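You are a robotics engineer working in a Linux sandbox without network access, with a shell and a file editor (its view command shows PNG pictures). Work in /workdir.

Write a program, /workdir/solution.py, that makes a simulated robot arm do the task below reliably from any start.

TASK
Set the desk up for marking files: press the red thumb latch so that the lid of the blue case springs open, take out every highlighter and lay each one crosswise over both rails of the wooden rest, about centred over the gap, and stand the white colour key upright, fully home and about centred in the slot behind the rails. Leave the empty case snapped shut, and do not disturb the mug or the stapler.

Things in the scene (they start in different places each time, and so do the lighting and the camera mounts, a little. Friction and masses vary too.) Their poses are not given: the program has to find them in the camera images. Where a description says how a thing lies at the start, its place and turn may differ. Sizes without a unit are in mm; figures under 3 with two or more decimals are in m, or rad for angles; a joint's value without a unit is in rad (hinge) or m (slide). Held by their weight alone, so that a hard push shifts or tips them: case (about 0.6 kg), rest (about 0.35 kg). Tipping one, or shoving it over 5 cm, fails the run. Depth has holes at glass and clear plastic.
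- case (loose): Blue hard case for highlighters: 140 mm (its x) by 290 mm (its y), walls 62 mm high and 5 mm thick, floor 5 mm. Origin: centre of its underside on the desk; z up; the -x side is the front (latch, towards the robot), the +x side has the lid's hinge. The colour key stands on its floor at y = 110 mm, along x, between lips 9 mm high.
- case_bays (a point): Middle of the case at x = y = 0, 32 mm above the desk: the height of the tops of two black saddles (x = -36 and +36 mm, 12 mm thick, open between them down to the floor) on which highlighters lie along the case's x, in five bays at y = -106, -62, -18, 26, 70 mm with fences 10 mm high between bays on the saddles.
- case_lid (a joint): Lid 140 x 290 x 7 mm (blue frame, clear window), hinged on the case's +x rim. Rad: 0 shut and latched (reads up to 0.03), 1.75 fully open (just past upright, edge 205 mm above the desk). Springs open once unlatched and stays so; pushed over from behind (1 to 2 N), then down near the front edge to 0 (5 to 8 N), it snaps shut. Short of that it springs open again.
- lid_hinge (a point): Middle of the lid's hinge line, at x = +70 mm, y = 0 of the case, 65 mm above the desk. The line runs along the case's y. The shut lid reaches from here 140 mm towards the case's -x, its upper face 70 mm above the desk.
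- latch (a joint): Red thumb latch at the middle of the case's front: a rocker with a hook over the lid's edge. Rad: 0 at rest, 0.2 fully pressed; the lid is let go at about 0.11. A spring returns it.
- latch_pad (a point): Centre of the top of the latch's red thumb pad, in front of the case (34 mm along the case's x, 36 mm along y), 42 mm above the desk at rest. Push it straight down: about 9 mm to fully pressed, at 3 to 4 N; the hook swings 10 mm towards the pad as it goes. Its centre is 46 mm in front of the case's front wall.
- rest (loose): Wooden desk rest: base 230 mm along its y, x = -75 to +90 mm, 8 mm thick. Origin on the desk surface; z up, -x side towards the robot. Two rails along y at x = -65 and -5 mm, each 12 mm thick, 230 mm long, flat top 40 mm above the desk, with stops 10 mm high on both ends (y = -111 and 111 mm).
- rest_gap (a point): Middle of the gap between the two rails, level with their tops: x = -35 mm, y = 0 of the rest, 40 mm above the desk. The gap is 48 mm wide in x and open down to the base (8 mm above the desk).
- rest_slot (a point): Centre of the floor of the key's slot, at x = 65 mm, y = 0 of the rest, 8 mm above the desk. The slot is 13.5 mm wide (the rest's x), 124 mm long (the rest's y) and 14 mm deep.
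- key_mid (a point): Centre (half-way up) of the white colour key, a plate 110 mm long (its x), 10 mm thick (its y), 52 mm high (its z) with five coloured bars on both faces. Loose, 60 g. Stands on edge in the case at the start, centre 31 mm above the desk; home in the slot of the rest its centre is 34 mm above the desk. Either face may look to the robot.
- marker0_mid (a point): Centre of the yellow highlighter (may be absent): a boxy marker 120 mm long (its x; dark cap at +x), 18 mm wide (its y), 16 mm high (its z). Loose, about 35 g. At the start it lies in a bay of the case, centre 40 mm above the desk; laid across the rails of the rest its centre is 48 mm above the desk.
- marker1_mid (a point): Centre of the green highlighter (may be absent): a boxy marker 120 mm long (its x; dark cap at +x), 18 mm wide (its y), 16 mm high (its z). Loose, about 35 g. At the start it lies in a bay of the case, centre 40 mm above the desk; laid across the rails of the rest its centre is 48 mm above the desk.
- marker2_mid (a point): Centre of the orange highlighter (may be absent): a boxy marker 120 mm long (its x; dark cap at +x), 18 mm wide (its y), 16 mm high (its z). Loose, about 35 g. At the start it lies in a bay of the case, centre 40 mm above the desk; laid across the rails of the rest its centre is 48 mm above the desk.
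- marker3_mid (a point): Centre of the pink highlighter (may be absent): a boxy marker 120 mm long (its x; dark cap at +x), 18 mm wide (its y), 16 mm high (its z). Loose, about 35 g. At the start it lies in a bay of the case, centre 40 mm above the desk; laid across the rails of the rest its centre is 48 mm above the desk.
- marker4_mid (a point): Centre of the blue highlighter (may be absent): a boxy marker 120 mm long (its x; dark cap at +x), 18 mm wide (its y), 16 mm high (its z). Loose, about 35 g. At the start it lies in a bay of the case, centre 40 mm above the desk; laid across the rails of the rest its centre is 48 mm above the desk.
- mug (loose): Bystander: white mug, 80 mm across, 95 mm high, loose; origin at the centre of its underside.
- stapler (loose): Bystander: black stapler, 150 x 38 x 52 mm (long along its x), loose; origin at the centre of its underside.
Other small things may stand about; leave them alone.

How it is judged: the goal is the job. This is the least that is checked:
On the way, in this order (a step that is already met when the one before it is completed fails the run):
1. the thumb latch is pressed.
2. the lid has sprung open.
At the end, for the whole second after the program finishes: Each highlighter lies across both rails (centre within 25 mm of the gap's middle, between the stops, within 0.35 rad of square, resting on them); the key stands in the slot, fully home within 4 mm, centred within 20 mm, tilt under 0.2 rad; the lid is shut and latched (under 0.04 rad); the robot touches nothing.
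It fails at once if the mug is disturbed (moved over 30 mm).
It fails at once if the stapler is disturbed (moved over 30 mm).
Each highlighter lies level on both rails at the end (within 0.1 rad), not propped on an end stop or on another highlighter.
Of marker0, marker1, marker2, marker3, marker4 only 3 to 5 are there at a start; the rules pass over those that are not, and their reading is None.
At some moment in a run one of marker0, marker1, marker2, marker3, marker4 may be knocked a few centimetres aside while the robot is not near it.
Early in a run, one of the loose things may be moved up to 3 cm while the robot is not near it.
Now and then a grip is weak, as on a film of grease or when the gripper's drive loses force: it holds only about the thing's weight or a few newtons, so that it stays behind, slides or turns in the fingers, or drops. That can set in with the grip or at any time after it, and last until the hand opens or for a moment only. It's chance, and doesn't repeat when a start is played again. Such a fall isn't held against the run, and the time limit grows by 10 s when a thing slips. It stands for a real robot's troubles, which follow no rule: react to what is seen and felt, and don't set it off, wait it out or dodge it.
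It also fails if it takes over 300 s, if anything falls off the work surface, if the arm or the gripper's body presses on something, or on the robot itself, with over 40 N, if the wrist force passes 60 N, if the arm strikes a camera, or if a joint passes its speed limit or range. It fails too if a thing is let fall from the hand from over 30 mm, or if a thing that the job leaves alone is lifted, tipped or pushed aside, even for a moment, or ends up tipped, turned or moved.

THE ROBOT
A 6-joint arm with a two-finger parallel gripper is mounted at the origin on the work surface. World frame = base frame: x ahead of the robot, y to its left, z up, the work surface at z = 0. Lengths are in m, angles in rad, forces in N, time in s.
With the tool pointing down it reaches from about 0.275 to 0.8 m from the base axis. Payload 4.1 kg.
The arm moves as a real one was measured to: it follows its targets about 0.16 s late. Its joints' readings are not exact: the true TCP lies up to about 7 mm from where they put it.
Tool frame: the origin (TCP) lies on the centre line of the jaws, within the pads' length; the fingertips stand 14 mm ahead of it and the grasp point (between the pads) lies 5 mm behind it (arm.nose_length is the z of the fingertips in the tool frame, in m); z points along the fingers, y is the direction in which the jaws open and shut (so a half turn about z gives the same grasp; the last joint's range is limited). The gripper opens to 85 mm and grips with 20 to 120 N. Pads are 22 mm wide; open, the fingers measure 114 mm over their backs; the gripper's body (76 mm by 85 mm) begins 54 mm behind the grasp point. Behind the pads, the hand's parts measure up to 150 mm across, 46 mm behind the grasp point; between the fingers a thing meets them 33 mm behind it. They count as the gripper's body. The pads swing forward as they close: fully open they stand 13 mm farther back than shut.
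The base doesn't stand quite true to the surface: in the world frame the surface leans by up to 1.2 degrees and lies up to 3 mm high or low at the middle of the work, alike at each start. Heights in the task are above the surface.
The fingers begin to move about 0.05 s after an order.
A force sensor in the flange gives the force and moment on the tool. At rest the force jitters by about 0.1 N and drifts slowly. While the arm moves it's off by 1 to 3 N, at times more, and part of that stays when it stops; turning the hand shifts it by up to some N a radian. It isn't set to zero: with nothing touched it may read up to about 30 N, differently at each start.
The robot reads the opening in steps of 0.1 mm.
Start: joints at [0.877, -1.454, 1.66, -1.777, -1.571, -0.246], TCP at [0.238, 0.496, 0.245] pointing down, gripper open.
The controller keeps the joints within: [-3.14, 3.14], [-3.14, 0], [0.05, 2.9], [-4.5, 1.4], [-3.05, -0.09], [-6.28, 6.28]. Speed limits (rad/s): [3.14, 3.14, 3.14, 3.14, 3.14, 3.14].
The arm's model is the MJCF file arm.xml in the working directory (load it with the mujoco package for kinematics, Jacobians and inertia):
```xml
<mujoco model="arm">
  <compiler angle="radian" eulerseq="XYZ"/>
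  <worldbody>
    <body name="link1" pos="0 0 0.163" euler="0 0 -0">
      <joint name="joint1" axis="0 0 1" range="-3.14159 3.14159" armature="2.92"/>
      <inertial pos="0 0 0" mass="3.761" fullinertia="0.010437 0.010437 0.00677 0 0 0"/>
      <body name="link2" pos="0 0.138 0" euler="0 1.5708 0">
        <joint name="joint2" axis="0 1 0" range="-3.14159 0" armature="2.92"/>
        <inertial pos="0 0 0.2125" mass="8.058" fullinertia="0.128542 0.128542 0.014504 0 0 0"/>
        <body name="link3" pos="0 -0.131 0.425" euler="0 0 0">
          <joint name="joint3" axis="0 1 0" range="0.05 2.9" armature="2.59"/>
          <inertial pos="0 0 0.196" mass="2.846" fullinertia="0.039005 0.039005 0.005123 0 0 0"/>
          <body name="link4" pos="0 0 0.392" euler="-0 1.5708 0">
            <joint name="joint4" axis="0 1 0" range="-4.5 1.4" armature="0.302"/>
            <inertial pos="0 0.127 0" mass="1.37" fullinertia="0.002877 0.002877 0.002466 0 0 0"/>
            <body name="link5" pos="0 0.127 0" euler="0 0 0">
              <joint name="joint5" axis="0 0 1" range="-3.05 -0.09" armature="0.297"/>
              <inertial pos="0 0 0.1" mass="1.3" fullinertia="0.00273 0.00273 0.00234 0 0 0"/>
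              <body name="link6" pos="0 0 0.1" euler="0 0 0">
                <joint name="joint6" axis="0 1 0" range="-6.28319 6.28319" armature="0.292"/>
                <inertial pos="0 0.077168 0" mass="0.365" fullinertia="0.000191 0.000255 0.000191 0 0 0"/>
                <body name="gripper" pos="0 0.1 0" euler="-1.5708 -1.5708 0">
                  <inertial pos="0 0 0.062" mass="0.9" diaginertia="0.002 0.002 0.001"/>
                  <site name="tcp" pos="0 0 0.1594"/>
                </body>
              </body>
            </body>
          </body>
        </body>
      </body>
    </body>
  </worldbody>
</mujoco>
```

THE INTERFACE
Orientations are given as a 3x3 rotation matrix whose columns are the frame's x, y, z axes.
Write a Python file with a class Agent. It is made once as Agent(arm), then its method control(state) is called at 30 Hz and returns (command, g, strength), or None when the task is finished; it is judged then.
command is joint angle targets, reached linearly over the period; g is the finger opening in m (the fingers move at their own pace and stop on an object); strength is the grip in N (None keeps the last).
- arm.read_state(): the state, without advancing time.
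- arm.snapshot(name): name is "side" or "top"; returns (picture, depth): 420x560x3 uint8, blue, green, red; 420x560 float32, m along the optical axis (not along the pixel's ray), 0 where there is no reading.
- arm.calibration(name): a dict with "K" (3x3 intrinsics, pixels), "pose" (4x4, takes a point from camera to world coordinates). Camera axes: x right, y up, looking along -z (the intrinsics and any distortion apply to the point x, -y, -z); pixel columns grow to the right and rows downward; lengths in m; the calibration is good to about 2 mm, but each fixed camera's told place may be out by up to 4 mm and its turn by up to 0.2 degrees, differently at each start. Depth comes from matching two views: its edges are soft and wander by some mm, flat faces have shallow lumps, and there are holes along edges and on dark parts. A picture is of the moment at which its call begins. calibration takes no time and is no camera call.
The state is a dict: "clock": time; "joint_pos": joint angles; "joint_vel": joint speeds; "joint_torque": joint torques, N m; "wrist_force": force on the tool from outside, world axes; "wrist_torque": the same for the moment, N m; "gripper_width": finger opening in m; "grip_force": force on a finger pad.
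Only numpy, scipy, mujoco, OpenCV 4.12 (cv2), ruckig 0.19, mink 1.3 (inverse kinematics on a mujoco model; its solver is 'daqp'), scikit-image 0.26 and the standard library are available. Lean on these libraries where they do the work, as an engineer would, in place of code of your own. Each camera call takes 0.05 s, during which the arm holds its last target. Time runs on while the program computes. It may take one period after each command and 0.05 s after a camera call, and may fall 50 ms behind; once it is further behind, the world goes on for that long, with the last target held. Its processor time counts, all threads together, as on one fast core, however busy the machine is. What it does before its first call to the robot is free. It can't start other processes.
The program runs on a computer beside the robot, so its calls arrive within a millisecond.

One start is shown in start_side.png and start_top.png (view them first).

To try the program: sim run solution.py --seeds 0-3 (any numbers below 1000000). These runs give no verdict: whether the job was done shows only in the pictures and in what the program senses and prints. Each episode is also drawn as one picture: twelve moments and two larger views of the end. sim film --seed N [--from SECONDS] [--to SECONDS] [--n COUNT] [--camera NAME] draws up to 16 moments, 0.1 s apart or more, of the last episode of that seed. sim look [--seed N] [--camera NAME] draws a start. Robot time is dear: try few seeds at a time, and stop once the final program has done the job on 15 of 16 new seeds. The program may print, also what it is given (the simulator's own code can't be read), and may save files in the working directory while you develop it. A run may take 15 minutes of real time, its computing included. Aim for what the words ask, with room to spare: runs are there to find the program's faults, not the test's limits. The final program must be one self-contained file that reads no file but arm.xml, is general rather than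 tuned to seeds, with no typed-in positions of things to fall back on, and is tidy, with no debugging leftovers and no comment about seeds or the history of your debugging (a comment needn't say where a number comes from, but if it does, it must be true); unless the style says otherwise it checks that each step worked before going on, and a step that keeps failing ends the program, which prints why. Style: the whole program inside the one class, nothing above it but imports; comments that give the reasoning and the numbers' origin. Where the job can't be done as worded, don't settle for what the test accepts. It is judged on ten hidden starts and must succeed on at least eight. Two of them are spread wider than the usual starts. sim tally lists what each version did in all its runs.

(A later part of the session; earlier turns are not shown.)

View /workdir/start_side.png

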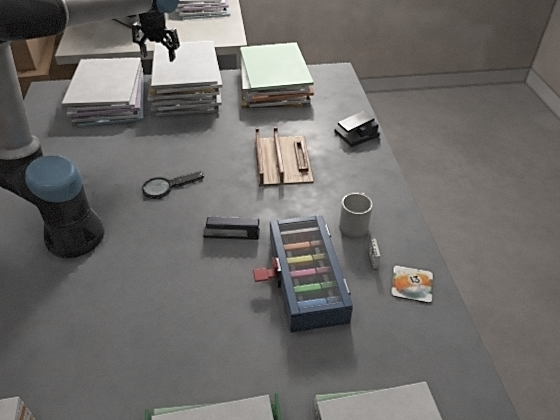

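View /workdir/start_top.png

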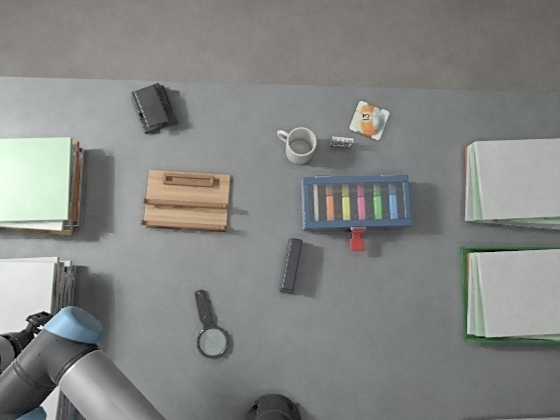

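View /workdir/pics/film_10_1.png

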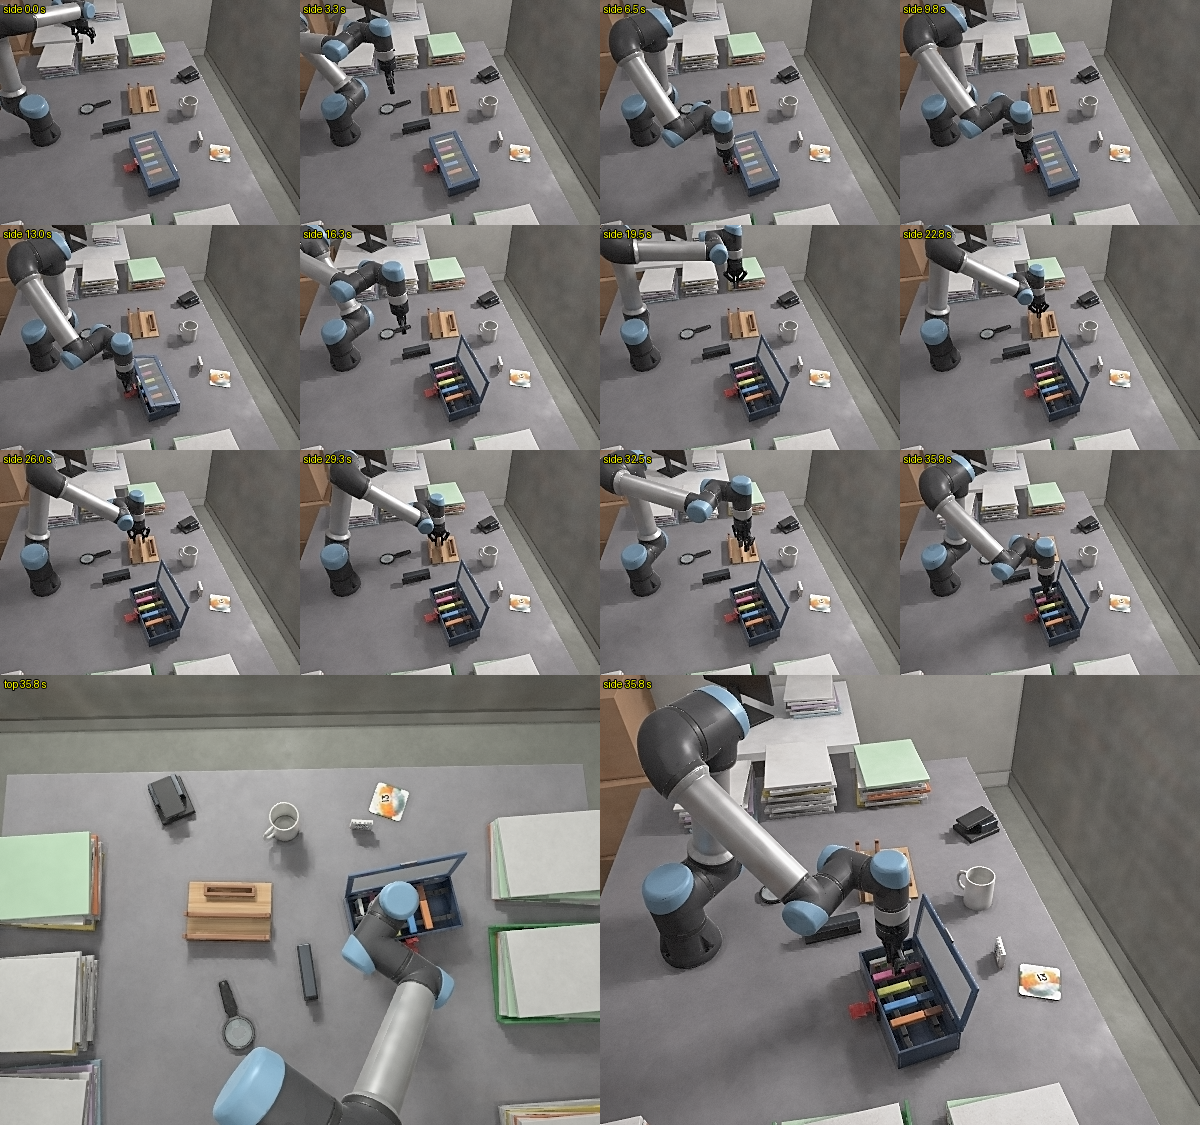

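```bash
cd /workdir; rm data/e3707.pkl; cat > v3.py <<'E'
import pickle,cv2,numpy as np
log,S=pickle.load(open('/tmp/e0.pkl','rb'))
def cloud(dep,c):
    K=c['K'];v,u=np.mgrid[:420,:560]
    p=np.stack([(u-K[0,2])/K[0,0]*dep,-(v-K[1,2])/K[1,1]*dep,-dep],-1)
    return p@c['pose'][:3,:3].T+c['pose'][:3,3]
sh,c=S['open']['top']
im=np.mean([s[0] for s in sh],0).astype('u1');ds=np.array([s[1] for s in sh]);n=(ds>0).sum(0);d=ds.sum(0)/np.maximum(n,1)
h=cv2.applyColorMap(np.clip((cloud(d,c)[...,2]+.01)/.1*255,0,255).astype('u1'),cv2.COLORMAP_TURBO);h[n==0]=0
sl=np.s_[150:290,85:250]
up=lambda x:cv2.resize(x,None,fx=5,fy=5,interpolation=cv2.INTER_NEAREST)
a=np.hstack([up(im[sl]),up(h[sl])]);b=np.hstack([im,S['open']['side'][0][0][0],cv2.resize(S['pinch']['side'][0][0][0][80:164,170:276],(530,420))])
cv2.imwrite('a.png',np.vstack([a,b]))
np.set_printoptions(precision=2,suppress=True,linewidth=200)
L=[l for l in log if l[0]=='grasp']
for l in L[58:125:3]:
    s=l[1];print('%.2f'%s['clock'],round(l[2][2]*1000,1),s['wrist_force']-L[0][1]['wrist_force'],'%.1f %.1f %.1f'%(l[4]*1000,s['gripper_width']*1000,s['grip_force']))
E
python v3.py
```

View /workdir/a.png

```text
Traceback (most recent call last):
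  File "/workdir/v3.py", line 7, in <module>
    sh,c=S['open']['top']
         ~~~~~~~~~^^^^^^^
KeyError: 'top'
```

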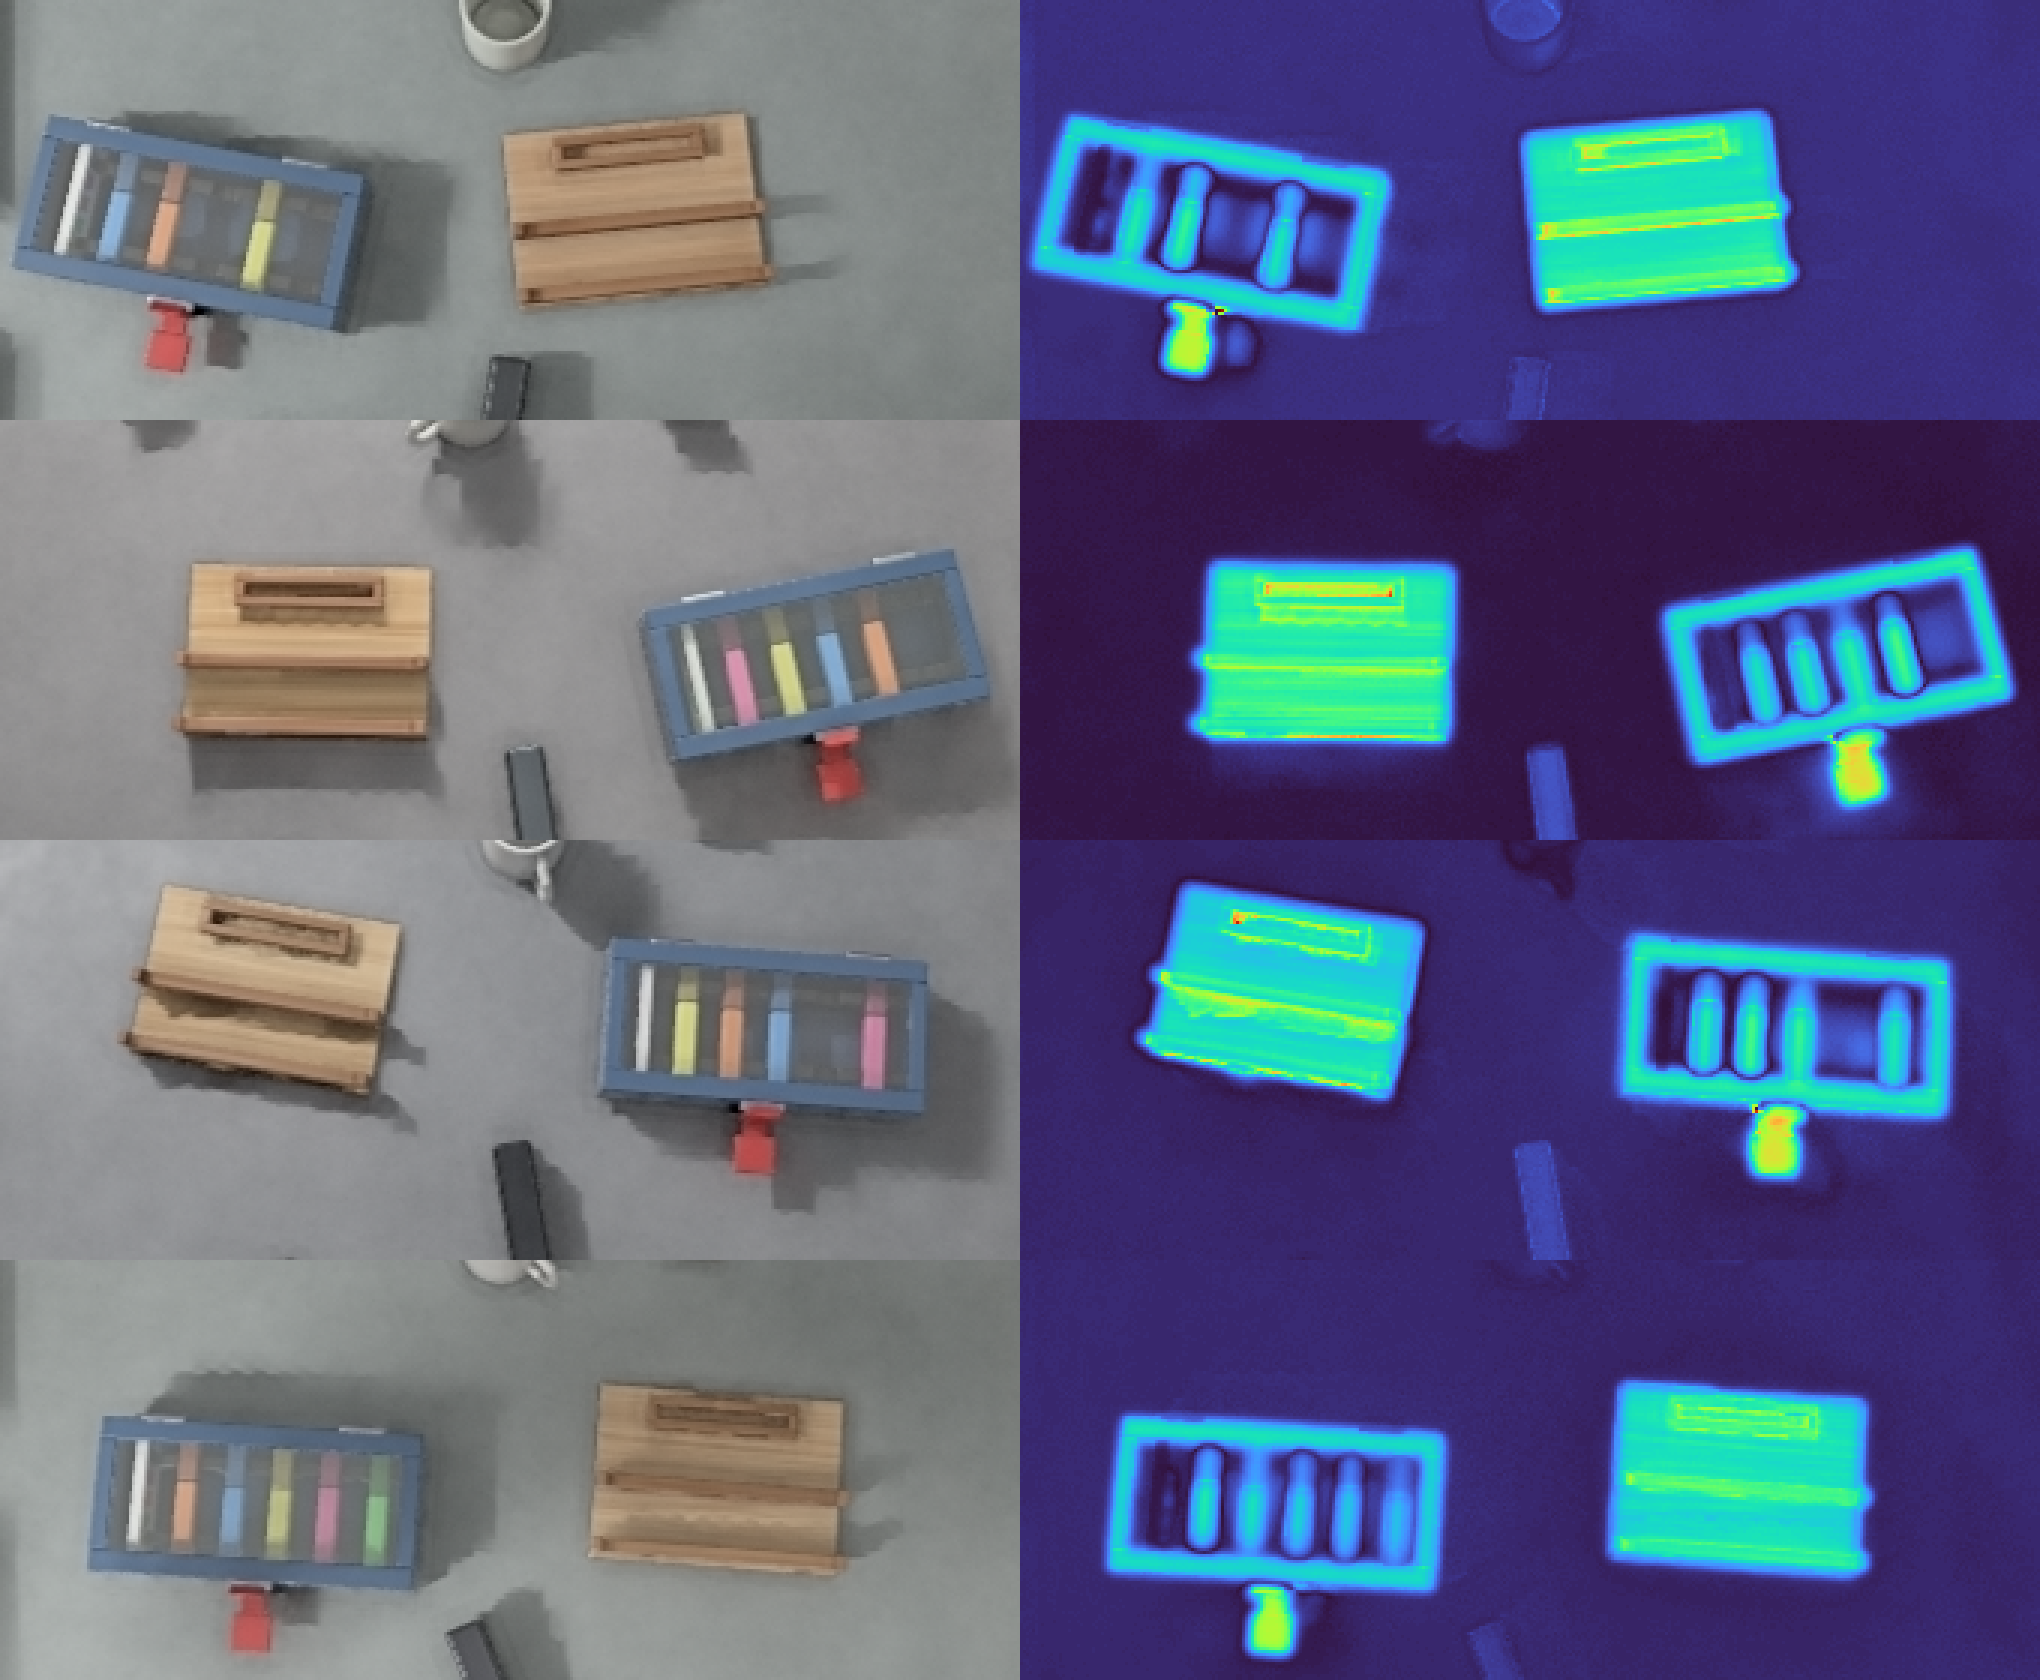

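```bash
cd /workdir; mkdir -p parts looks; cat > parts/1core.py <<'E'
import cv2
import mink
import mujoco
import numpy as np
import ruckig
from scipy import ndimage
from scipy.spatial.transform import Rotation


class Agent:
    """Opens the case, moves the key and the highlighters to the rest, and shuts the case.

    The job is one generator (`run`) that yields once per control period. Every step is
    chosen from a fresh look, which also checks the step before it, so a thing that was
    knocked or dropped is simply found out of place and fetched again.

    Positions are in metres in the desk frame: the world frame leaned to lie on the desk.
    A pose is (x, y, yaw). Camera and arm disagree by up to about 10 mm, more than the room
    beside a highlighter, so the disagreement is measured by touch at the case and at the
    rest, and `to_arm` adds it to whatever the camera reports.
    """

    class Failure(Exception):
        """A step that cannot be made to work; ends the program."""

    # From the robot's description.
    DT = 1 / 30
    NOSE = 0.014
    PAD_HALF_WIDTH = 0.011

    # From the task's description, in each thing's own frame.
    LATCH_PAD = np.array([-0.116, 0.0, 0.042])
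    HINGE = np.array([0.070, 0.0, 0.065])
    RAIL_TOP = 0.040
    GAP_X = -0.035
    SLOT = np.array([0.065, 0.0, 0.008])
    SLOT_DEPTH = 0.014
    MARKER = (0.120, 0.018, 0.016)
    KEY = (0.110, 0.010, 0.052)

    # Contact measured about 15 N/mm and the arm runs 0.16 s late, so speed sets the peak
    # force: TOUCH where contact is expected, WARY where it is only possible.
    FAST, BRISK, WARY, TOUCH = 0.35, 0.10, 0.018, 0.008
    # Whatever hangs lowest travels at this height: 15 mm above the mug.
    CLEAR = 0.110
    # Many times the key's 0.6 N weight, yet a jammed thing slides before the wrist limit.
    GRIP = 25.0
    TRIES = 4

    def __init__(self, arm):
        self.arm = arm
        self.kinematics = mink.Configuration(mujoco.MjModel.from_xml_path("arm.xml"))
        self.ik_task = mink.FrameTask("tcp", "site", position_cost=1.0, orientation_cost=1.0)
        self.state = None
        self.joints = self.tip = self.turn = None  # commanded: joints, fingertips, tool axes
        self.opening = 0.085
        self.lean = np.eye(3)  # desk axes in the world
        self.pivot = np.array([0.5, 0.0, 0.0])  # mid-reach, where the two frames coincide
        self.K = self.camera = None  # top camera: intrinsics, pose in the desk frame
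        self.picture = self.cloud = self.has_depth = None
        self.case = self.rest = None
        self.case_shift = np.zeros(3)  # arm minus camera, at the case
        self.rest_shift = np.zeros(3)  # the same at the rest
        self.job = self.run()

    def control(self, state):
        self.state = state
        try:
            next(self.job)
        except StopIteration:
            return None
        except self.Failure as why:
            print(f"Stopped, job not finished: {why}")
            return None
        return self.joints, self.opening, self.GRIP

    # ------------------------------------------------------------------ geometry

    @staticmethod
    def about_z(yaw):
        c, s = np.cos(yaw), np.sin(yaw)
        return np.array([[c, -s, 0.0], [s, c, 0.0], [0.0, 0.0, 1.0]])

    @staticmethod
    def fold(angle):
        """An axis has no sign, so bring its angle into +-pi/2."""
        return (angle + np.pi / 2) % np.pi - np.pi / 2

    @staticmethod
    def grid(xs, ys, zs):
        return np.stack(np.meshgrid(xs, ys, zs, indexing="ij"), -1).reshape(-1, 3)

    @staticmethod
    def up(height):
        return np.array([0.0, 0.0, height])

    def on(self, pose, points):
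        """Points of a thing's own frame, in the desk frame."""
        return np.asarray(points) @ self.about_z(pose[2]).T + [pose[0], pose[1], 0.0]

    def within(self, pose, points):
        """Points of the desk frame, in a thing's own frame."""
        return (np.asarray(points) - [pose[0], pose[1], 0.0]) @ self.about_z(pose[2])

    def down(self, yaw):
        """Tool pointing down, jaws shutting across a thing whose length lies along `yaw`."""
        return self.about_z(yaw) @ np.diag([1.0, -1.0, -1.0])

    def to_arm(self, point):
        """Where to send the arm to meet a point that the camera reports.

        The errors come from small angles and so vary about linearly over the desk."""
        share = (self.within(self.rest, point)[1]
                 / self.within(self.rest, self.on(self.case, np.zeros(3)))[1])
        share = np.clip(share, -0.3, 1.3)
        return point + self.rest_shift + share * (self.case_shift - self.rest_shift)

    @staticmethod
    def setback(opening):
        """How far the fingertips stand back: an arc that reaches 13 mm when fully open."""
        return 0.013 * (max(opening - 0.010, 0.0) / 0.075) ** 2

    # -------------------------------------------------------------------- motion

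    def measured(self):
        """Fingertips (as if shut) and tool axes in the desk frame, by the joint readings."""
        self.kinematics.update(self.state["joint_pos"])
        tcp = self.kinematics.get_transform_frame_to_world("tcp", "site").as_matrix()
        tip = tcp[:3, 3] + self.NOSE * tcp[:3, 2]
        return self.lean.T @ (tip - self.pivot) + self.pivot, self.lean.T @ tcp[:3, :3]

    def aim(self, tip, turn):
        """Set the joint targets for a tool pose near the last one."""
        self.tip, self.turn = tip, turn
        tcp = self.lean @ (tip - self.NOSE * turn[:, 2] - self.pivot) + self.pivot
        self.ik_task.set_target(mink.SE3.from_rotation_and_translation(
            mink.SO3.from_matrix(self.lean @ turn), tcp))
        self.kinematics.update(self.joints)
        for _ in range(3):
            step = mink.solve_ik(self.kinematics, [self.ik_task], 1.0, "daqp", damping=1e-6)
            self.kinematics.integrate_inplace(step, 1.0)
        if np.abs(self.kinematics.q - self.joints).max() > 3.0 * self.DT:
            raise self.Failure("the next move is beyond the arm's reach")
        self.joints = self.kinematics.q.copy()

    def wait(self, seconds):
        for _ in range(round(seconds / self.DT)):
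            yield

    def move(self, tip, turn=None, speed=FAST):
        """Straight, jerk-limited move. A radian of turn is timed like 0.25 m of travel."""
        tip0, turn0 = self.tip, self.turn
        spin = np.zeros(3) if turn is None else Rotation.from_matrix(turn @ turn0.T).as_rotvec()
        length = max(np.linalg.norm(tip - tip0), 0.25 * np.linalg.norm(spin))
        if length < 1e-5:
            return
        request = ruckig.InputParameter(1)
        request.current_position, request.target_position = [0.0], [length]
        request.max_velocity, request.max_acceleration, request.max_jerk = [speed], [1.2], [8.0]
        profile = ruckig.Trajectory(1)
        ruckig.Ruckig(1).calculate(request, profile)
        for t in np.arange(self.DT, profile.duration + self.DT, self.DT):
            share = profile.at_time(min(t, profile.duration))[0][0] / length
            self.aim(tip0 + share * (tip - tip0),
                     Rotation.from_rotvec(share * spin).as_matrix() @ turn0)
            yield

    def rise(self, height, speed=FAST):
        yield from self.move(self.tip + self.up(max(height - self.tip[2], 0.0)), speed=speed)

    def travel(self, tip, turn, height=CLEAR):
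        """Go to above `tip`, at no less than `height`, passing in front of the open lid.

        The hand reaches 75 mm from its axis and the lid stands 70 mm behind the case's
        middle, so the sideways leg keeps to a lane 30 mm in front of the middle."""
        height = max(height, tip[2])
        yield from self.rise(height)
        start, end = self.within(self.case, [self.tip, tip])
        if start[0] > 0.015:
            yield from self.move(self.on(self.case, [-0.03, start[1], height]))
        if end[0] > 0.015:
            yield from self.move(self.on(self.case, [-0.03, end[1], height]), turn)
        yield from self.move(np.r_[tip[:2], height], turn)

    def mean_reading(self, name, periods=5):
        total = 0.0
        for _ in range(periods):
            yield
            total = total + self.state[name]
        return total / periods

    def lower(self, height, speed, limit=4.0):
        """Go down to `height` unless pushed back by `limit` N; returns the contact height or None.

        The default limit is just above the 3 N that the sensor is off by in motion. On
        contact the target jumps back above the arm, or the lag would carry it on down."""
        zero = yield from self.mean_reading("wrist_force", 3)
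        for stage in (self.move(np.r_[self.tip[:2], height], speed=speed), self.wait(0.25)):
            for _ in stage:
                yield
                if self.state["wrist_force"][2] - zero[2] > limit:
                    contact = self.measured()[0][2]
                    self.aim(np.r_[self.tip[:2], contact + 0.05 * speed], self.turn)
                    yield from self.wait(0.2)
                    return contact
        return None

    def drop_to(self, height):
        """Go down through free air and let the arm catch up."""
        yield from self.move(np.r_[self.tip[:2], height])
        yield from self.wait(0.25)

    def set_jaws(self, opening):
        """Open or shut the empty jaws; they were measured to move at about 0.14 m/s."""
        self.opening = opening
        yield from self.wait(0.15 + abs(opening - self.state["gripper_width"]) / 0.13)

E
cat > parts/2see.py <<'E'
    # ------------------------------------------------------ seeing case and rest

    def photograph(self):
        """Average six frames of the top camera: most of its noise changes between frames."""
        pictures, depths = map(np.array, zip(*(self.arm.snapshot("top") for _ in range(6))))
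        self.picture = pictures.mean(0, dtype=np.float32)
        count = (depths > 0).sum(0)
        self.has_depth = count > 0
        nearest = ndimage.distance_transform_edt(~self.has_depth, return_distances=False,
                                                 return_indices=True)
        depth = (depths.sum(0) / np.maximum(count, 1))[tuple(nearest)]
        self.cloud = self.camera[:3, 3] + self.rays(*np.indices(depth.shape)) * depth[..., None]

    def rays(self, rows, columns):
        K = self.K
        return np.stack([(columns - K[0, 2]) / K[0, 0], (K[1, 2] - rows) / K[1, 1],
                         -np.ones(np.shape(rows))], -1) @ self.camera[:3, :3].T

    def at_height(self, mask, height):
        """Where the pixels of a mask lie if they are at a known height."""
        rays = self.rays(*np.nonzero(mask))
        return self.camera[:3, 3] + rays * ((height - self.camera[2, 3]) / rays[:, 2])[:, None]

    def sample(self, image, points):
        """A one-channel image's values where it shows these points of the desk frame."""
        x, y, z = np.moveaxis((points - self.camera[:3, 3]) @ self.camera[:3, :3], -1, 0)
        where = [self.K[1, 2] + self.K[1, 1] * y / z, self.K[0, 2] - self.K[0, 0] * x / z]
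        return ndimage.map_coordinates(image, where, order=1, mode="nearest")

    def in_reach(self):
        """Pixels that show the part of the desk on which the arm can work."""
        x, y, z = np.moveaxis(self.cloud, -1, 0)
        return (x > 0.2) & (np.hypot(x, y) < 0.85) & (z > -0.025) & (z < 0.11)

    def find_desk(self):
        """Fit the desk's plane and restate the camera's pose in the desk frame."""
        calibration = self.arm.calibration("top")
        self.K, self.camera = calibration["K"], np.array(calibration["pose"])
        self.photograph()
        points = self.cloud[self.in_reach()] - self.pivot
        plane = np.array([0.0, 0.0, np.median(points[:, 2])])
        terms = np.c_[points[:, :2], np.ones(len(points))]
        for band in (0.015, 0.006, 0.004, 0.003):
            flat = np.abs(points[:, 2] - terms @ plane) < band
            plane = np.linalg.lstsq(terms[flat], points[flat, 2], rcond=None)[0]
        self.lean = Rotation.from_rotvec([plane[1], -plane[0], 0.0]).as_matrix()
        origin = self.pivot + self.up(plane[2])
        self.camera[:3, 3] = self.lean.T @ (self.camera[:3, 3] - origin) + self.pivot
        self.camera[:3, :3] = self.lean.T @ self.camera[:3, :3]
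        self.tip = self.lean.T @ (self.tip - self.pivot) + self.pivot
        self.turn = self.lean.T @ self.turn

    @staticmethod
    def blobs(mask, least):
        labels, count = ndimage.label(mask)
        sizes = np.bincount(labels.ravel())
        return [labels == i for i in range(1, count + 1) if sizes[i] >= least]

    def rectangle(self, points):
        """Centre, length, width and long-axis yaw of the least rectangle round points."""
        centre, (a, b), degrees = cv2.minAreaRect((points[:, :2] * 1e3).astype(np.float32))
        yaw = self.fold(np.radians(degrees) + (a < b) * np.pi / 2)
        return np.array(centre) / 1e3, max(a, b) / 1e3, min(a, b) / 1e3, yaw

    def rough_pose(self, name, mask, height, length, width):
        """Pose of the blob whose size fits best; its short axis points away from the robot."""
        found = [self.rectangle(self.at_height(blob, height))
                 for blob in self.blobs(mask & self.in_reach(), 400)]
        misfits = [abs(f[1] - length) + abs(f[2] - width) for f in found]
        if not found or min(misfits) > 0.07:
            raise self.Failure(f"the {name} is not to be seen")
        centre, _, _, yaw = found[np.argmin(misfits)]
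        return np.r_[centre, self.fold(yaw + np.pi / 2)]

    def fit_yaw(self, pose, half_length):
        """Case and rest are full of long edges along their y. Averaged along y, the picture
        keeps them sharp only at the true yaw, whatever their heights and the lighting."""
        xs, ys = np.arange(-0.09, 0.10, 0.0015), np.linspace(-half_length, half_length, 40)
        points, grey = self.grid(xs, ys, 0.03), self.picture.mean(2)
        yaw = pose[2]
        for span, count in ((0.3, 41), (0.015, 31)):
            yaws = yaw + np.linspace(-span, span, count)
            views = self.sample(grey, np.array([self.on([*pose[:2], a], points) for a in yaws]))
            profiles = views.reshape(count, len(xs), len(ys)).mean(2)
            yaw = yaws[np.argmax((np.diff(profiles) ** 2).sum(1))]
        return np.r_[pose[:2], yaw]

    def fit_place(self, pose, colour, edges):
        """Slide a pose (by up to 45 mm) to where `colour` drops most across the given edges.

        An edge is (points, outward normal). Colour is blurred over some pixels of 2.7 mm,
        so it is compared 4 mm either side."""
        points = np.vstack([p for p, _ in edges])
        step = 0.004 * np.vstack([np.tile([*normal, 0.0], (len(p), 1)) for p, normal in edges])
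        for span, count in ((0.045, 31), (0.003, 21)):
            offsets = np.linspace(-span, span, count)
            slides = self.grid(offsets, offsets, 0.0)
            inner, outer = (self.sample(colour, self.on(pose, p) + slides[:, None])
                            for p in (points - step, points + step))
            pose = pose + slides[np.argmax((inner - outer).sum(1))]
        return pose

    def locate_furniture(self):
        """Update the poses of the rest (by its outline) and the case (by its latch pad,
        which looks the same whether the lid is open or shut)."""
        blue, green, red = np.moveaxis(self.picture, -1, 0)
        if self.case is None:
            # In the pictures both are about 0.3 saturated and the desk under 0.05.
            self.case = self.rough_pose("case", blue - red > 0.18 * blue, 0.07, 0.29, 0.14)
            self.rest = self.rough_pose("rest", red - blue > 0.18 * red, 0.01, 0.23, 0.165)
        x, _, z = self.LATCH_PAD
        along = np.linspace(-0.012, 0.012, 7)
        pad = [(self.grid(x - 0.017, along, z), (-1, 0))]
        pad += [(self.grid(x + along, side * 0.018, z), (0, side)) for side in (-1, 1)]
        redness = np.maximum(red - green - 1.5 * np.abs(green - blue), 0)
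        self.case = self.fit_place(self.fit_yaw(self.case, 0.13), redness, pad)

        along = np.linspace(-0.10, 0.10, 25)
        base = [(self.grid(0.090, along, 0.008), (1, 0)), (self.grid(-0.075, along, 0.004), (-1, 0))]
        base += [(self.grid(np.linspace(0.02, 0.08, 15), side * 0.115, 0.006), (0, side))
                 for side in (-1, 1)]
        self.rest = self.fit_place(self.fit_yaw(self.rest, 0.10), np.maximum(red - blue, 0), base)

    def look(self):
        """Draw the arm in to its least reach, where it hides nothing, and look at the desk."""
        park = np.array([0.28, 0.0, 0.20])
        if self.case is None:
            yield from self.move(park, self.down(0.0))
        else:
            yield from self.travel(park, self.down(0.0), self.CLEAR)
        yield from self.wait(0.2)
        if self.camera is None:
            self.find_desk()
        self.photograph()
        # The desk is grey: dividing by its colour takes out the light's tint and strength.
        desk = self.in_reach() & (np.abs(self.cloud[..., 2]) < 0.003)
        self.picture *= 140 / np.median(self.picture[desk], axis=0)
        self.locate_furniture()
        yield

    def lid_is_shut(self):
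        """The shut lid's window returns no depth, and its frame lies level at 70 mm."""
        window = self.grid(np.linspace(-0.04, 0.04, 9), np.linspace(-0.11, 0.11, 23), 0.07)
        frame = self.grid(-0.060, np.linspace(-0.13, 0.13, 27), 0.07)
        seen = self.sample(self.has_depth.astype(float), self.on(self.case, window)).mean()
        height = np.median(self.sample(self.cloud[..., 2], self.on(self.case, frame)))
        return seen < 0.5 and 0.060 < height < 0.080

    def lid_is_open(self):
        """The open lid's edge stands high behind the hinge."""
        x, y, z = self.within(self.case, self.cloud[self.has_depth]).T
        return np.sum((np.abs(x - 0.09) < 0.025) & (np.abs(y) < 0.15) & (z > 0.13)) > 100

E
cat > parts/4touch.py <<'E'
    # ------------------------------------------------------- calibrating by touch

    def feel_across(self, point, yaw, thickness, opening):
        """Straddle a fixed part and shut the jaws slowly until one of them touches it.

        `point` is where the fingertips go, with the part expected midway between them.
        Returns how far the part's middle is from there. The arm stands still, so a touch of
        under 1 N shows, too little to slide the rest; its moment tells which finger it was."""
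        self.opening = opening
        turn = self.down(yaw)
        yield from self.travel(point, turn, min(self.tip[2], self.CLEAR))
        yield from self.drop_to(point[2] + 0.022)
        if (yield from self.lower(point[2], self.WARY)) is not None:
            return None
        zero = yield from self.mean_reading("wrist_torque")
        while self.state["grip_force"] < 0.1:
            if self.opening < thickness - 0.004:
                return None
            self.opening -= 0.012 * self.DT
            yield
        gap = (self.state["gripper_width"] - thickness) / 2
        moment = (yield from self.mean_reading("wrist_torque")) - zero
        yield from self.set_jaws(opening)
        # The finger on the tool's +y side is pushed along +y: a moment about the tool's -x.
        return -np.sign(moment @ turn[:, 0]) * max(gap, 0.0) * turn[:, 1]

    def feel_top(self, point, yaw, limit):
        """Come down on a surface with shut jaws; returns how much higher it is than `point`.

        The search covers the arm's 7 mm and the desk's 3 mm, and 2 mm more."""
        yield from self.rise(point[2] + 0.025)
        yield from self.set_jaws(0.0)
        yield from self.travel(point, self.down(yaw), self.tip[2])
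        yield from self.drop_to(point[2] + 0.012)
        contact = yield from self.lower(point[2] - 0.012, self.TOUCH, limit)
        return None if contact is None else self.up(contact - point[2])

    def feel_rest(self):
        """Measure `rest_shift`: x and z on the rear rail, y on one of its 8 mm end stops."""
        rest, yaw = self.rest, self.rest[2]
        shift = self.case_shift.copy()
        steps = ((self.feel_across, [-0.005, 0.0, 0.027], (yaw + np.pi / 2, 0.012, 0.044)),
                 (self.feel_top, [-0.005, 0.0, self.RAIL_TOP], (yaw + np.pi / 2, 3.0)),
                 (self.feel_across, [-0.005, 0.111, 0.043], (yaw, 0.008, 0.036)))
        for feel, point, arguments in steps:
            error = yield from feel(self.on(rest, point) + shift, *arguments)
            yield from self.rise(0.075)
            if error is None:
                break
            shift += error
        yield from self.look()
        # If the rest was moved meanwhile, the touch and the picture do not belong together.
        if error is None or self.has_moved(rest, self.rest):
            return False
        self.rest_shift = shift
        return True

    def open_case(self):
        """Press the latch, measuring `case_shift` on the way: y and z on the latch pad, then
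        x on the front wall."""
        case, yaw = self.case, self.case[2]
        shift = self.rest_shift.copy()
        pad = self.on(case, self.LATCH_PAD)
        error = yield from self.feel_across(pad + shift - self.up(0.016), yaw, 0.036, 0.062)
        if error is not None:
            shift += error
            # The latch gives way at 3 to 4 N, so first contact must be noticed below that.
            error = yield from self.feel_top(pad + shift, yaw, 2.0)
        if error is not None:
            # Its hard stop, 9 mm down, gives a surer height than the soft first contact.
            stop = yield from self.lower(self.tip[2] - 0.022, self.TOUCH, 7.5)
            error = None if stop is None else self.up(stop + 0.0085 - (pad + shift)[2])
            yield from self.wait(0.4)
        yield from self.look()
        if error is None or not self.lid_is_open() or self.has_moved(case, self.case):
            return False
        shift += error
        # Beside the latch, with the fingertips between the rim (62) and the highlighters (48).
        wall = self.on(self.case, [-0.0675, -0.06, 0.054])
        error = yield from self.feel_across(wall + shift, yaw + np.pi / 2, 0.005, 0.030)
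        yield from self.look()
        if error is None or self.has_moved(case, self.case):
            return False
        self.case_shift = shift + error
        return True

    @staticmethod
    def has_moved(before, after):
        return np.linalg.norm(after[:2] - before[:2]) > 0.003 or abs(after[2] - before[2]) > 0.02

    def shut_case(self):
        """Push the lid over from behind with shut jaws, then down until it latches."""
        def behind_lid(angle):
            # The pads' front edge rides on the lid's outer face (5 mm off the hinge line),
            # 124 mm out: near the lid's edge for leverage, yet clear of the latch's hook.
            c, s = np.cos(angle), np.sin(angle)
            offset = [-0.124 * c + 0.005 * s + self.PAD_HALF_WIDTH, 0.0, 0.124 * s + 0.005 * c]
            return self.to_arm(self.on(self.case, self.HINGE + offset))

        self.opening = 0.0
        start = behind_lid(1.97)
        over = 0.235  # 30 mm above the open lid's edge
        yield from self.rise(over)
        yield from self.move(np.r_[start[:2], over], self.down(self.case[2]))
        yield from self.move(start)
        for share in np.linspace(0.0, 1.0, round(4.0 / self.DT)):
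            self.aim(behind_lid(0.14 + (1.97 - 0.14) * np.cos(share * np.pi / 2) ** 2), self.turn)
            yield
        yield from self.wait(0.2)
        # 12 N is half as much again as the catch needs.
        yield from self.lower(behind_lid(0.0)[2] - 0.004, self.TOUCH, 12.0)
        yield from self.wait(0.3)
        yield from self.rise(self.tip[2] + 0.02, self.BRISK)
        yield from self.look()
        return self.lid_is_shut()

    def insist(self, step, complaint):
        for _ in range(self.TRIES):
            if (yield from step()):
                return
        raise self.Failure(complaint)

E
cat > parts/dev.py <<'E'

import pickle
Base=Agent
np.set_printoptions(precision=1,suppress=True,linewidth=200)
class Agent(Base):
    n=0
    def say(s,*a): print('%.1f'%s.state['clock'],*a)
    def look(s):
        yield from Base.look(s)
        if s.n==0: s.id='%07d'%(s.arm.calibration('top')['pose'][0,3]*1e7); print('id',s.id)
        side=s.arm.snapshot('side')[0]
        d={k:getattr(s,k) for k in 'K camera case rest has_depth case_shift rest_shift'.split()}
        d.update(picture=s.picture.astype('f2'),cloud=s.cloud.astype('f4'),side=side)
        pickle.dump(d,open('looks/%s_%02d.pkl'%(s.id,s.n),'wb'))
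        if s.VERB or s.n==0 or s.has_moved(s.pc,s.case) or s.has_moved(s.pr,s.rest): s.say('look',s.n,s.case*1e3,s.rest*1e3,s.lid_is_open(),s.lid_is_shut())
        s.pc,s.pr=s.case,s.rest
        s.n+=1
    VERB=True
    def feel_across(s,*a):
        r=yield from Base.feel_across(s,*a)
        if s.VERB or r is None: s.say('across',r if r is None else r*1e3)
        return r
    def lower(s,h,*a,**k):
        r=yield from Base.lower(s,h,*a,**k)
        if s.VERB and r is not None: s.say('  contact %.1f (to %.1f)'%(r*1e3,h*1e3))
        return r
E
cat > parts/blind.py <<'E'
    def run(s):
        s.joints=s.state['joint_pos'];s.tip,s.turn=s.measured()
        yield from s.look()
        yield from s.insist(s.feel_rest,'rest');yield from s.insist(s.open_case,'open')
        print(s.rest_shift*1e3,s.case_shift*1e3)
        for y,to in ((.11,None),(.07,.08),(.026,.04),(-.018,0),(-.062,-.04),(-.106,-.08)):
            p=s.to_arm(s.on(s.case,[0,y,.034]));s.opening=.032 if to is not None else .026
            yield from s.travel(p,s.down(s.case[2]));yield from s.drop_to(p[2]+.032)
            if (yield from s.lower(p[2],s.WARY)):continue
            yield from s.set_jaws(0);yield from s.wait(.2);print(s.state['gripper_width'],s.state['grip_force'])
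            if s.state['gripper_width']<.003: continue
            q=s.to_arm(s.on(s.rest,[.065,0,.037] if to is None else [-.035,to,.042]))
            yield from s.travel(q,s.down(s.rest[2]+(to is None)*np.pi/2),.14);yield from s.drop_to(q[2]+(.02 if to is None else .006))
            print('expect',q[2]);yield from s.lower(q[2]-.004,s.TOUCH);yield from s.set_jaws(.03);yield from s.look()
        yield from s.insist(s.shut_case,'shut')
E
cat parts/{1core,2see,4touch,blind,dev}.py > dev.py; sim run dev.py --seeds 1,4 || sim run dev.py --seeds 4
```

```text
seed 1: ran (182.47 s, 0.52 s of it while the program computed)
  peaks (forces smoothed over 0.04 s; joint_speed as a share of its limit): {'wrist_N': 17.23, 'joint_speed': 0.58}
  printed:
    id 3545920
    2.8 look 0 [ 511.3 -274.3  181.2] [524.6 199.5 -35.6] False True
    10.6 across [ 3.7 -0.1  0. ]
    16.2   contact 40.7 (to 28.0)
    23.4 across [ -0.4 -10.9   0. ]
    27.6 look 1 [ 511.  -274.3  181.2] [524.9 199.8 -35.6] False True
    33.8 across [-0.7  4.  -0. ]
    37.9   contact 43.2 (to 30.7)
    39.4   contact 36.0 (to 21.6)
    42.7 look 2 [ 513.4 -274.   182.2] [524.9 199.8 -35.6] True False
    49.5 across [-1.7 -0.3 -0. ]
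    52.6 look 3 [ 513.4 -274.   182.2] [524.9 199.8 -35.6] True False
    [  3.3 -11.    0.7] [ 0.8 -7.3  2.5]
    0.00936 28.84349137544632
    expect 0.03770399368346775
    64.6   contact 38.6 (to 33.7)
    69.0 look 4 [ 513.4 -274.   182.2] [525.5 199.8 -33.6] True False
    0.017263999999999998 26.76608830690384
    expect 0.042401883249349674
    79.7   contact 42.9 (to 38.4)
    83.4 look 5 [ 513.4 -274.   182.2] [525.8 199.5 -30.6] True False
    0.017263999999999998 26.386752426624298
    expect 0.04255284880892074
    94.2   contact 42.9 (to 38.6)
    97.8 look 6 [ 513.4 -274.   182.2] [525.8 199.5 -29.6] True False
    0.017263999999999998 26.162977516651154
    expect 0.04270399368346776
    108.7   contact 42.8 (to 38.7)
    112.1 look 7 [ 513.4 -273.7  183.2] [525.8 199.5 -30.6] True False
    0.017263999999999998 27.09731876850128
    expect 0.04285523431915977
    122.5   contact 48.6 (to 38.9)
    126.0 look 8 [ 513.4 -273.1  185.2] [525.8 199.2 -28.6] True False
    0.0 0.0
    140.2   contact 79.6 (to 68.5)
    143.6 look 9 [ 514.  -273.1  188.2] [525.8 199.2 -28.6] True False
    152.6   contact 79.6 (to 68.5)
    156.1 look 10 [ 514.6 -273.7  186.2] [525.8 199.2 -28.6] True False
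    165.1   contact 79.7 (to 68.5)
    168.6 look 11 [ 515.2 -273.4  190.2] [525.8 199.2 -28.6] True False
    177.6   contact 79.7 (to 68.5)
    181.1 look 12 [ 516.1 -274.   188.2] [525.8 199.2 -28.6] True False
    Stopped, job not finished: shut
seed 4: ran (202.39 s, 0.41 s of it while the program computed)
  peaks (forces smoothed over 0.04 s; joint_speed as a share of its limit): {'wrist_N': 15.12, 'joint_speed': 0.56}
  printed:
    id 3567079
    2.9 look 0 [ 566.7  299.8 -169.2] [ 546.6 -148.  -132.2] False True
    7.1   contact 39.3 (to 27.0)
    7.1 across None
    11.2 look 1 [ 566.7  299.8 -169.2] [ 565.2 -156.7 -134.2] False True
    19.5 across [-0.1  0.  -0. ]
    24.7   contact 41.6 (to 28.0)
    32.4 across [-1.  -7.2  0. ]
    36.1 look 2 [ 566.4  299.8 -169.2] [ 565.5 -156.7 -123.2] False True
    42.9 across [ 0.2  1.3 -0. ]
    47.1   contact 42.7 (to 31.6)
    48.7   contact 34.2 (to 21.1)
    52.0 look 3 [ 569.1  298.9 -174.2] [ 565.5 -156.7 -123.2] True False
    58.5 across [ 2.1 -0.4  0. ]
    61.4 look 4 [ 568.8  298.6 -175.2] [ 565.5 -156.7 -123.2] True False
    [-1.1 -7.2  1.6] [ 1.3 -6.3  0.7]
    0.009464 28.095250725746155
    expect 0.0385916059689604
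    79.4 look 5 [ 569.1  299.2 -172.2] [ 566.4 -157.  -121.2] True False
    0.017263999999999998 26.380239129066467
    expect 0.04342888552998884
    90.5   contact 42.8 (to 39.4)
    93.9 look 6 [ 568.8  298.6 -175.2] [ 566.7 -157.  -121.2] True False
    0.017263999999999998 26.57809853553772
    expect 0.04351012564668147
    104.8   contact 43.0 (to 39.5)
    108.2 look 7 [ 569.1  298.9 -174.2] [ 566.7 -156.7 -121.2] True False
    0.017263999999999998 26.301656663417816
    expect 0.043591605968960404
    119.0   contact 43.3 (to 39.6)
    122.5 look 8 [ 569.1  298.9 -173.2] [ 566.7 -157.  -119.2] True False
    0.017263999999999998 26.31655991077423
    expect 0.04367300739743582
    133.2   contact 43.4 (to 39.7)
    136.7 look 9 [ 569.1  298.9 -174.2] [ 566.7 -157.3 -116.2] True False
    0.017263999999999998 26.50814026594162
    expect 0.043754246745918934
    146.6   contact 49.1 (to 39.8)
    150.3 look 10 [ 569.1  298.9 -173.2] [ 566.4 -157.  -119.2] True False
    159.4   contact 78.4 (to 66.7)
    163.0 look 11 [ 569.7  299.2 -174.2] [ 566.4 -157.  -117.2] True False
    172.1   contact 78.4 (to 66.7)
    175.7 look 12 [ 570.6  299.2 -174.2] [ 566.4 -157.  -117.2] True False
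    184.7   contact 78.5 (to 66.7)
    188.3 look 13 [ 571.5  299.2 -176.2] [ 566.4 -157.  -117.2] True False
    197.4   contact 78.4 (to 66.7)
    201.0 look 14 [ 572.4  299.2 -176.2] [ 566.4 -157.  -117.2] True False
    Stopped, job not finished: shut
seed 1 drawn, picture: /workdir/pics/film_12_1.png
seed 4 drawn, picture: /workdir/pics/film_12_4.png
2 run
```

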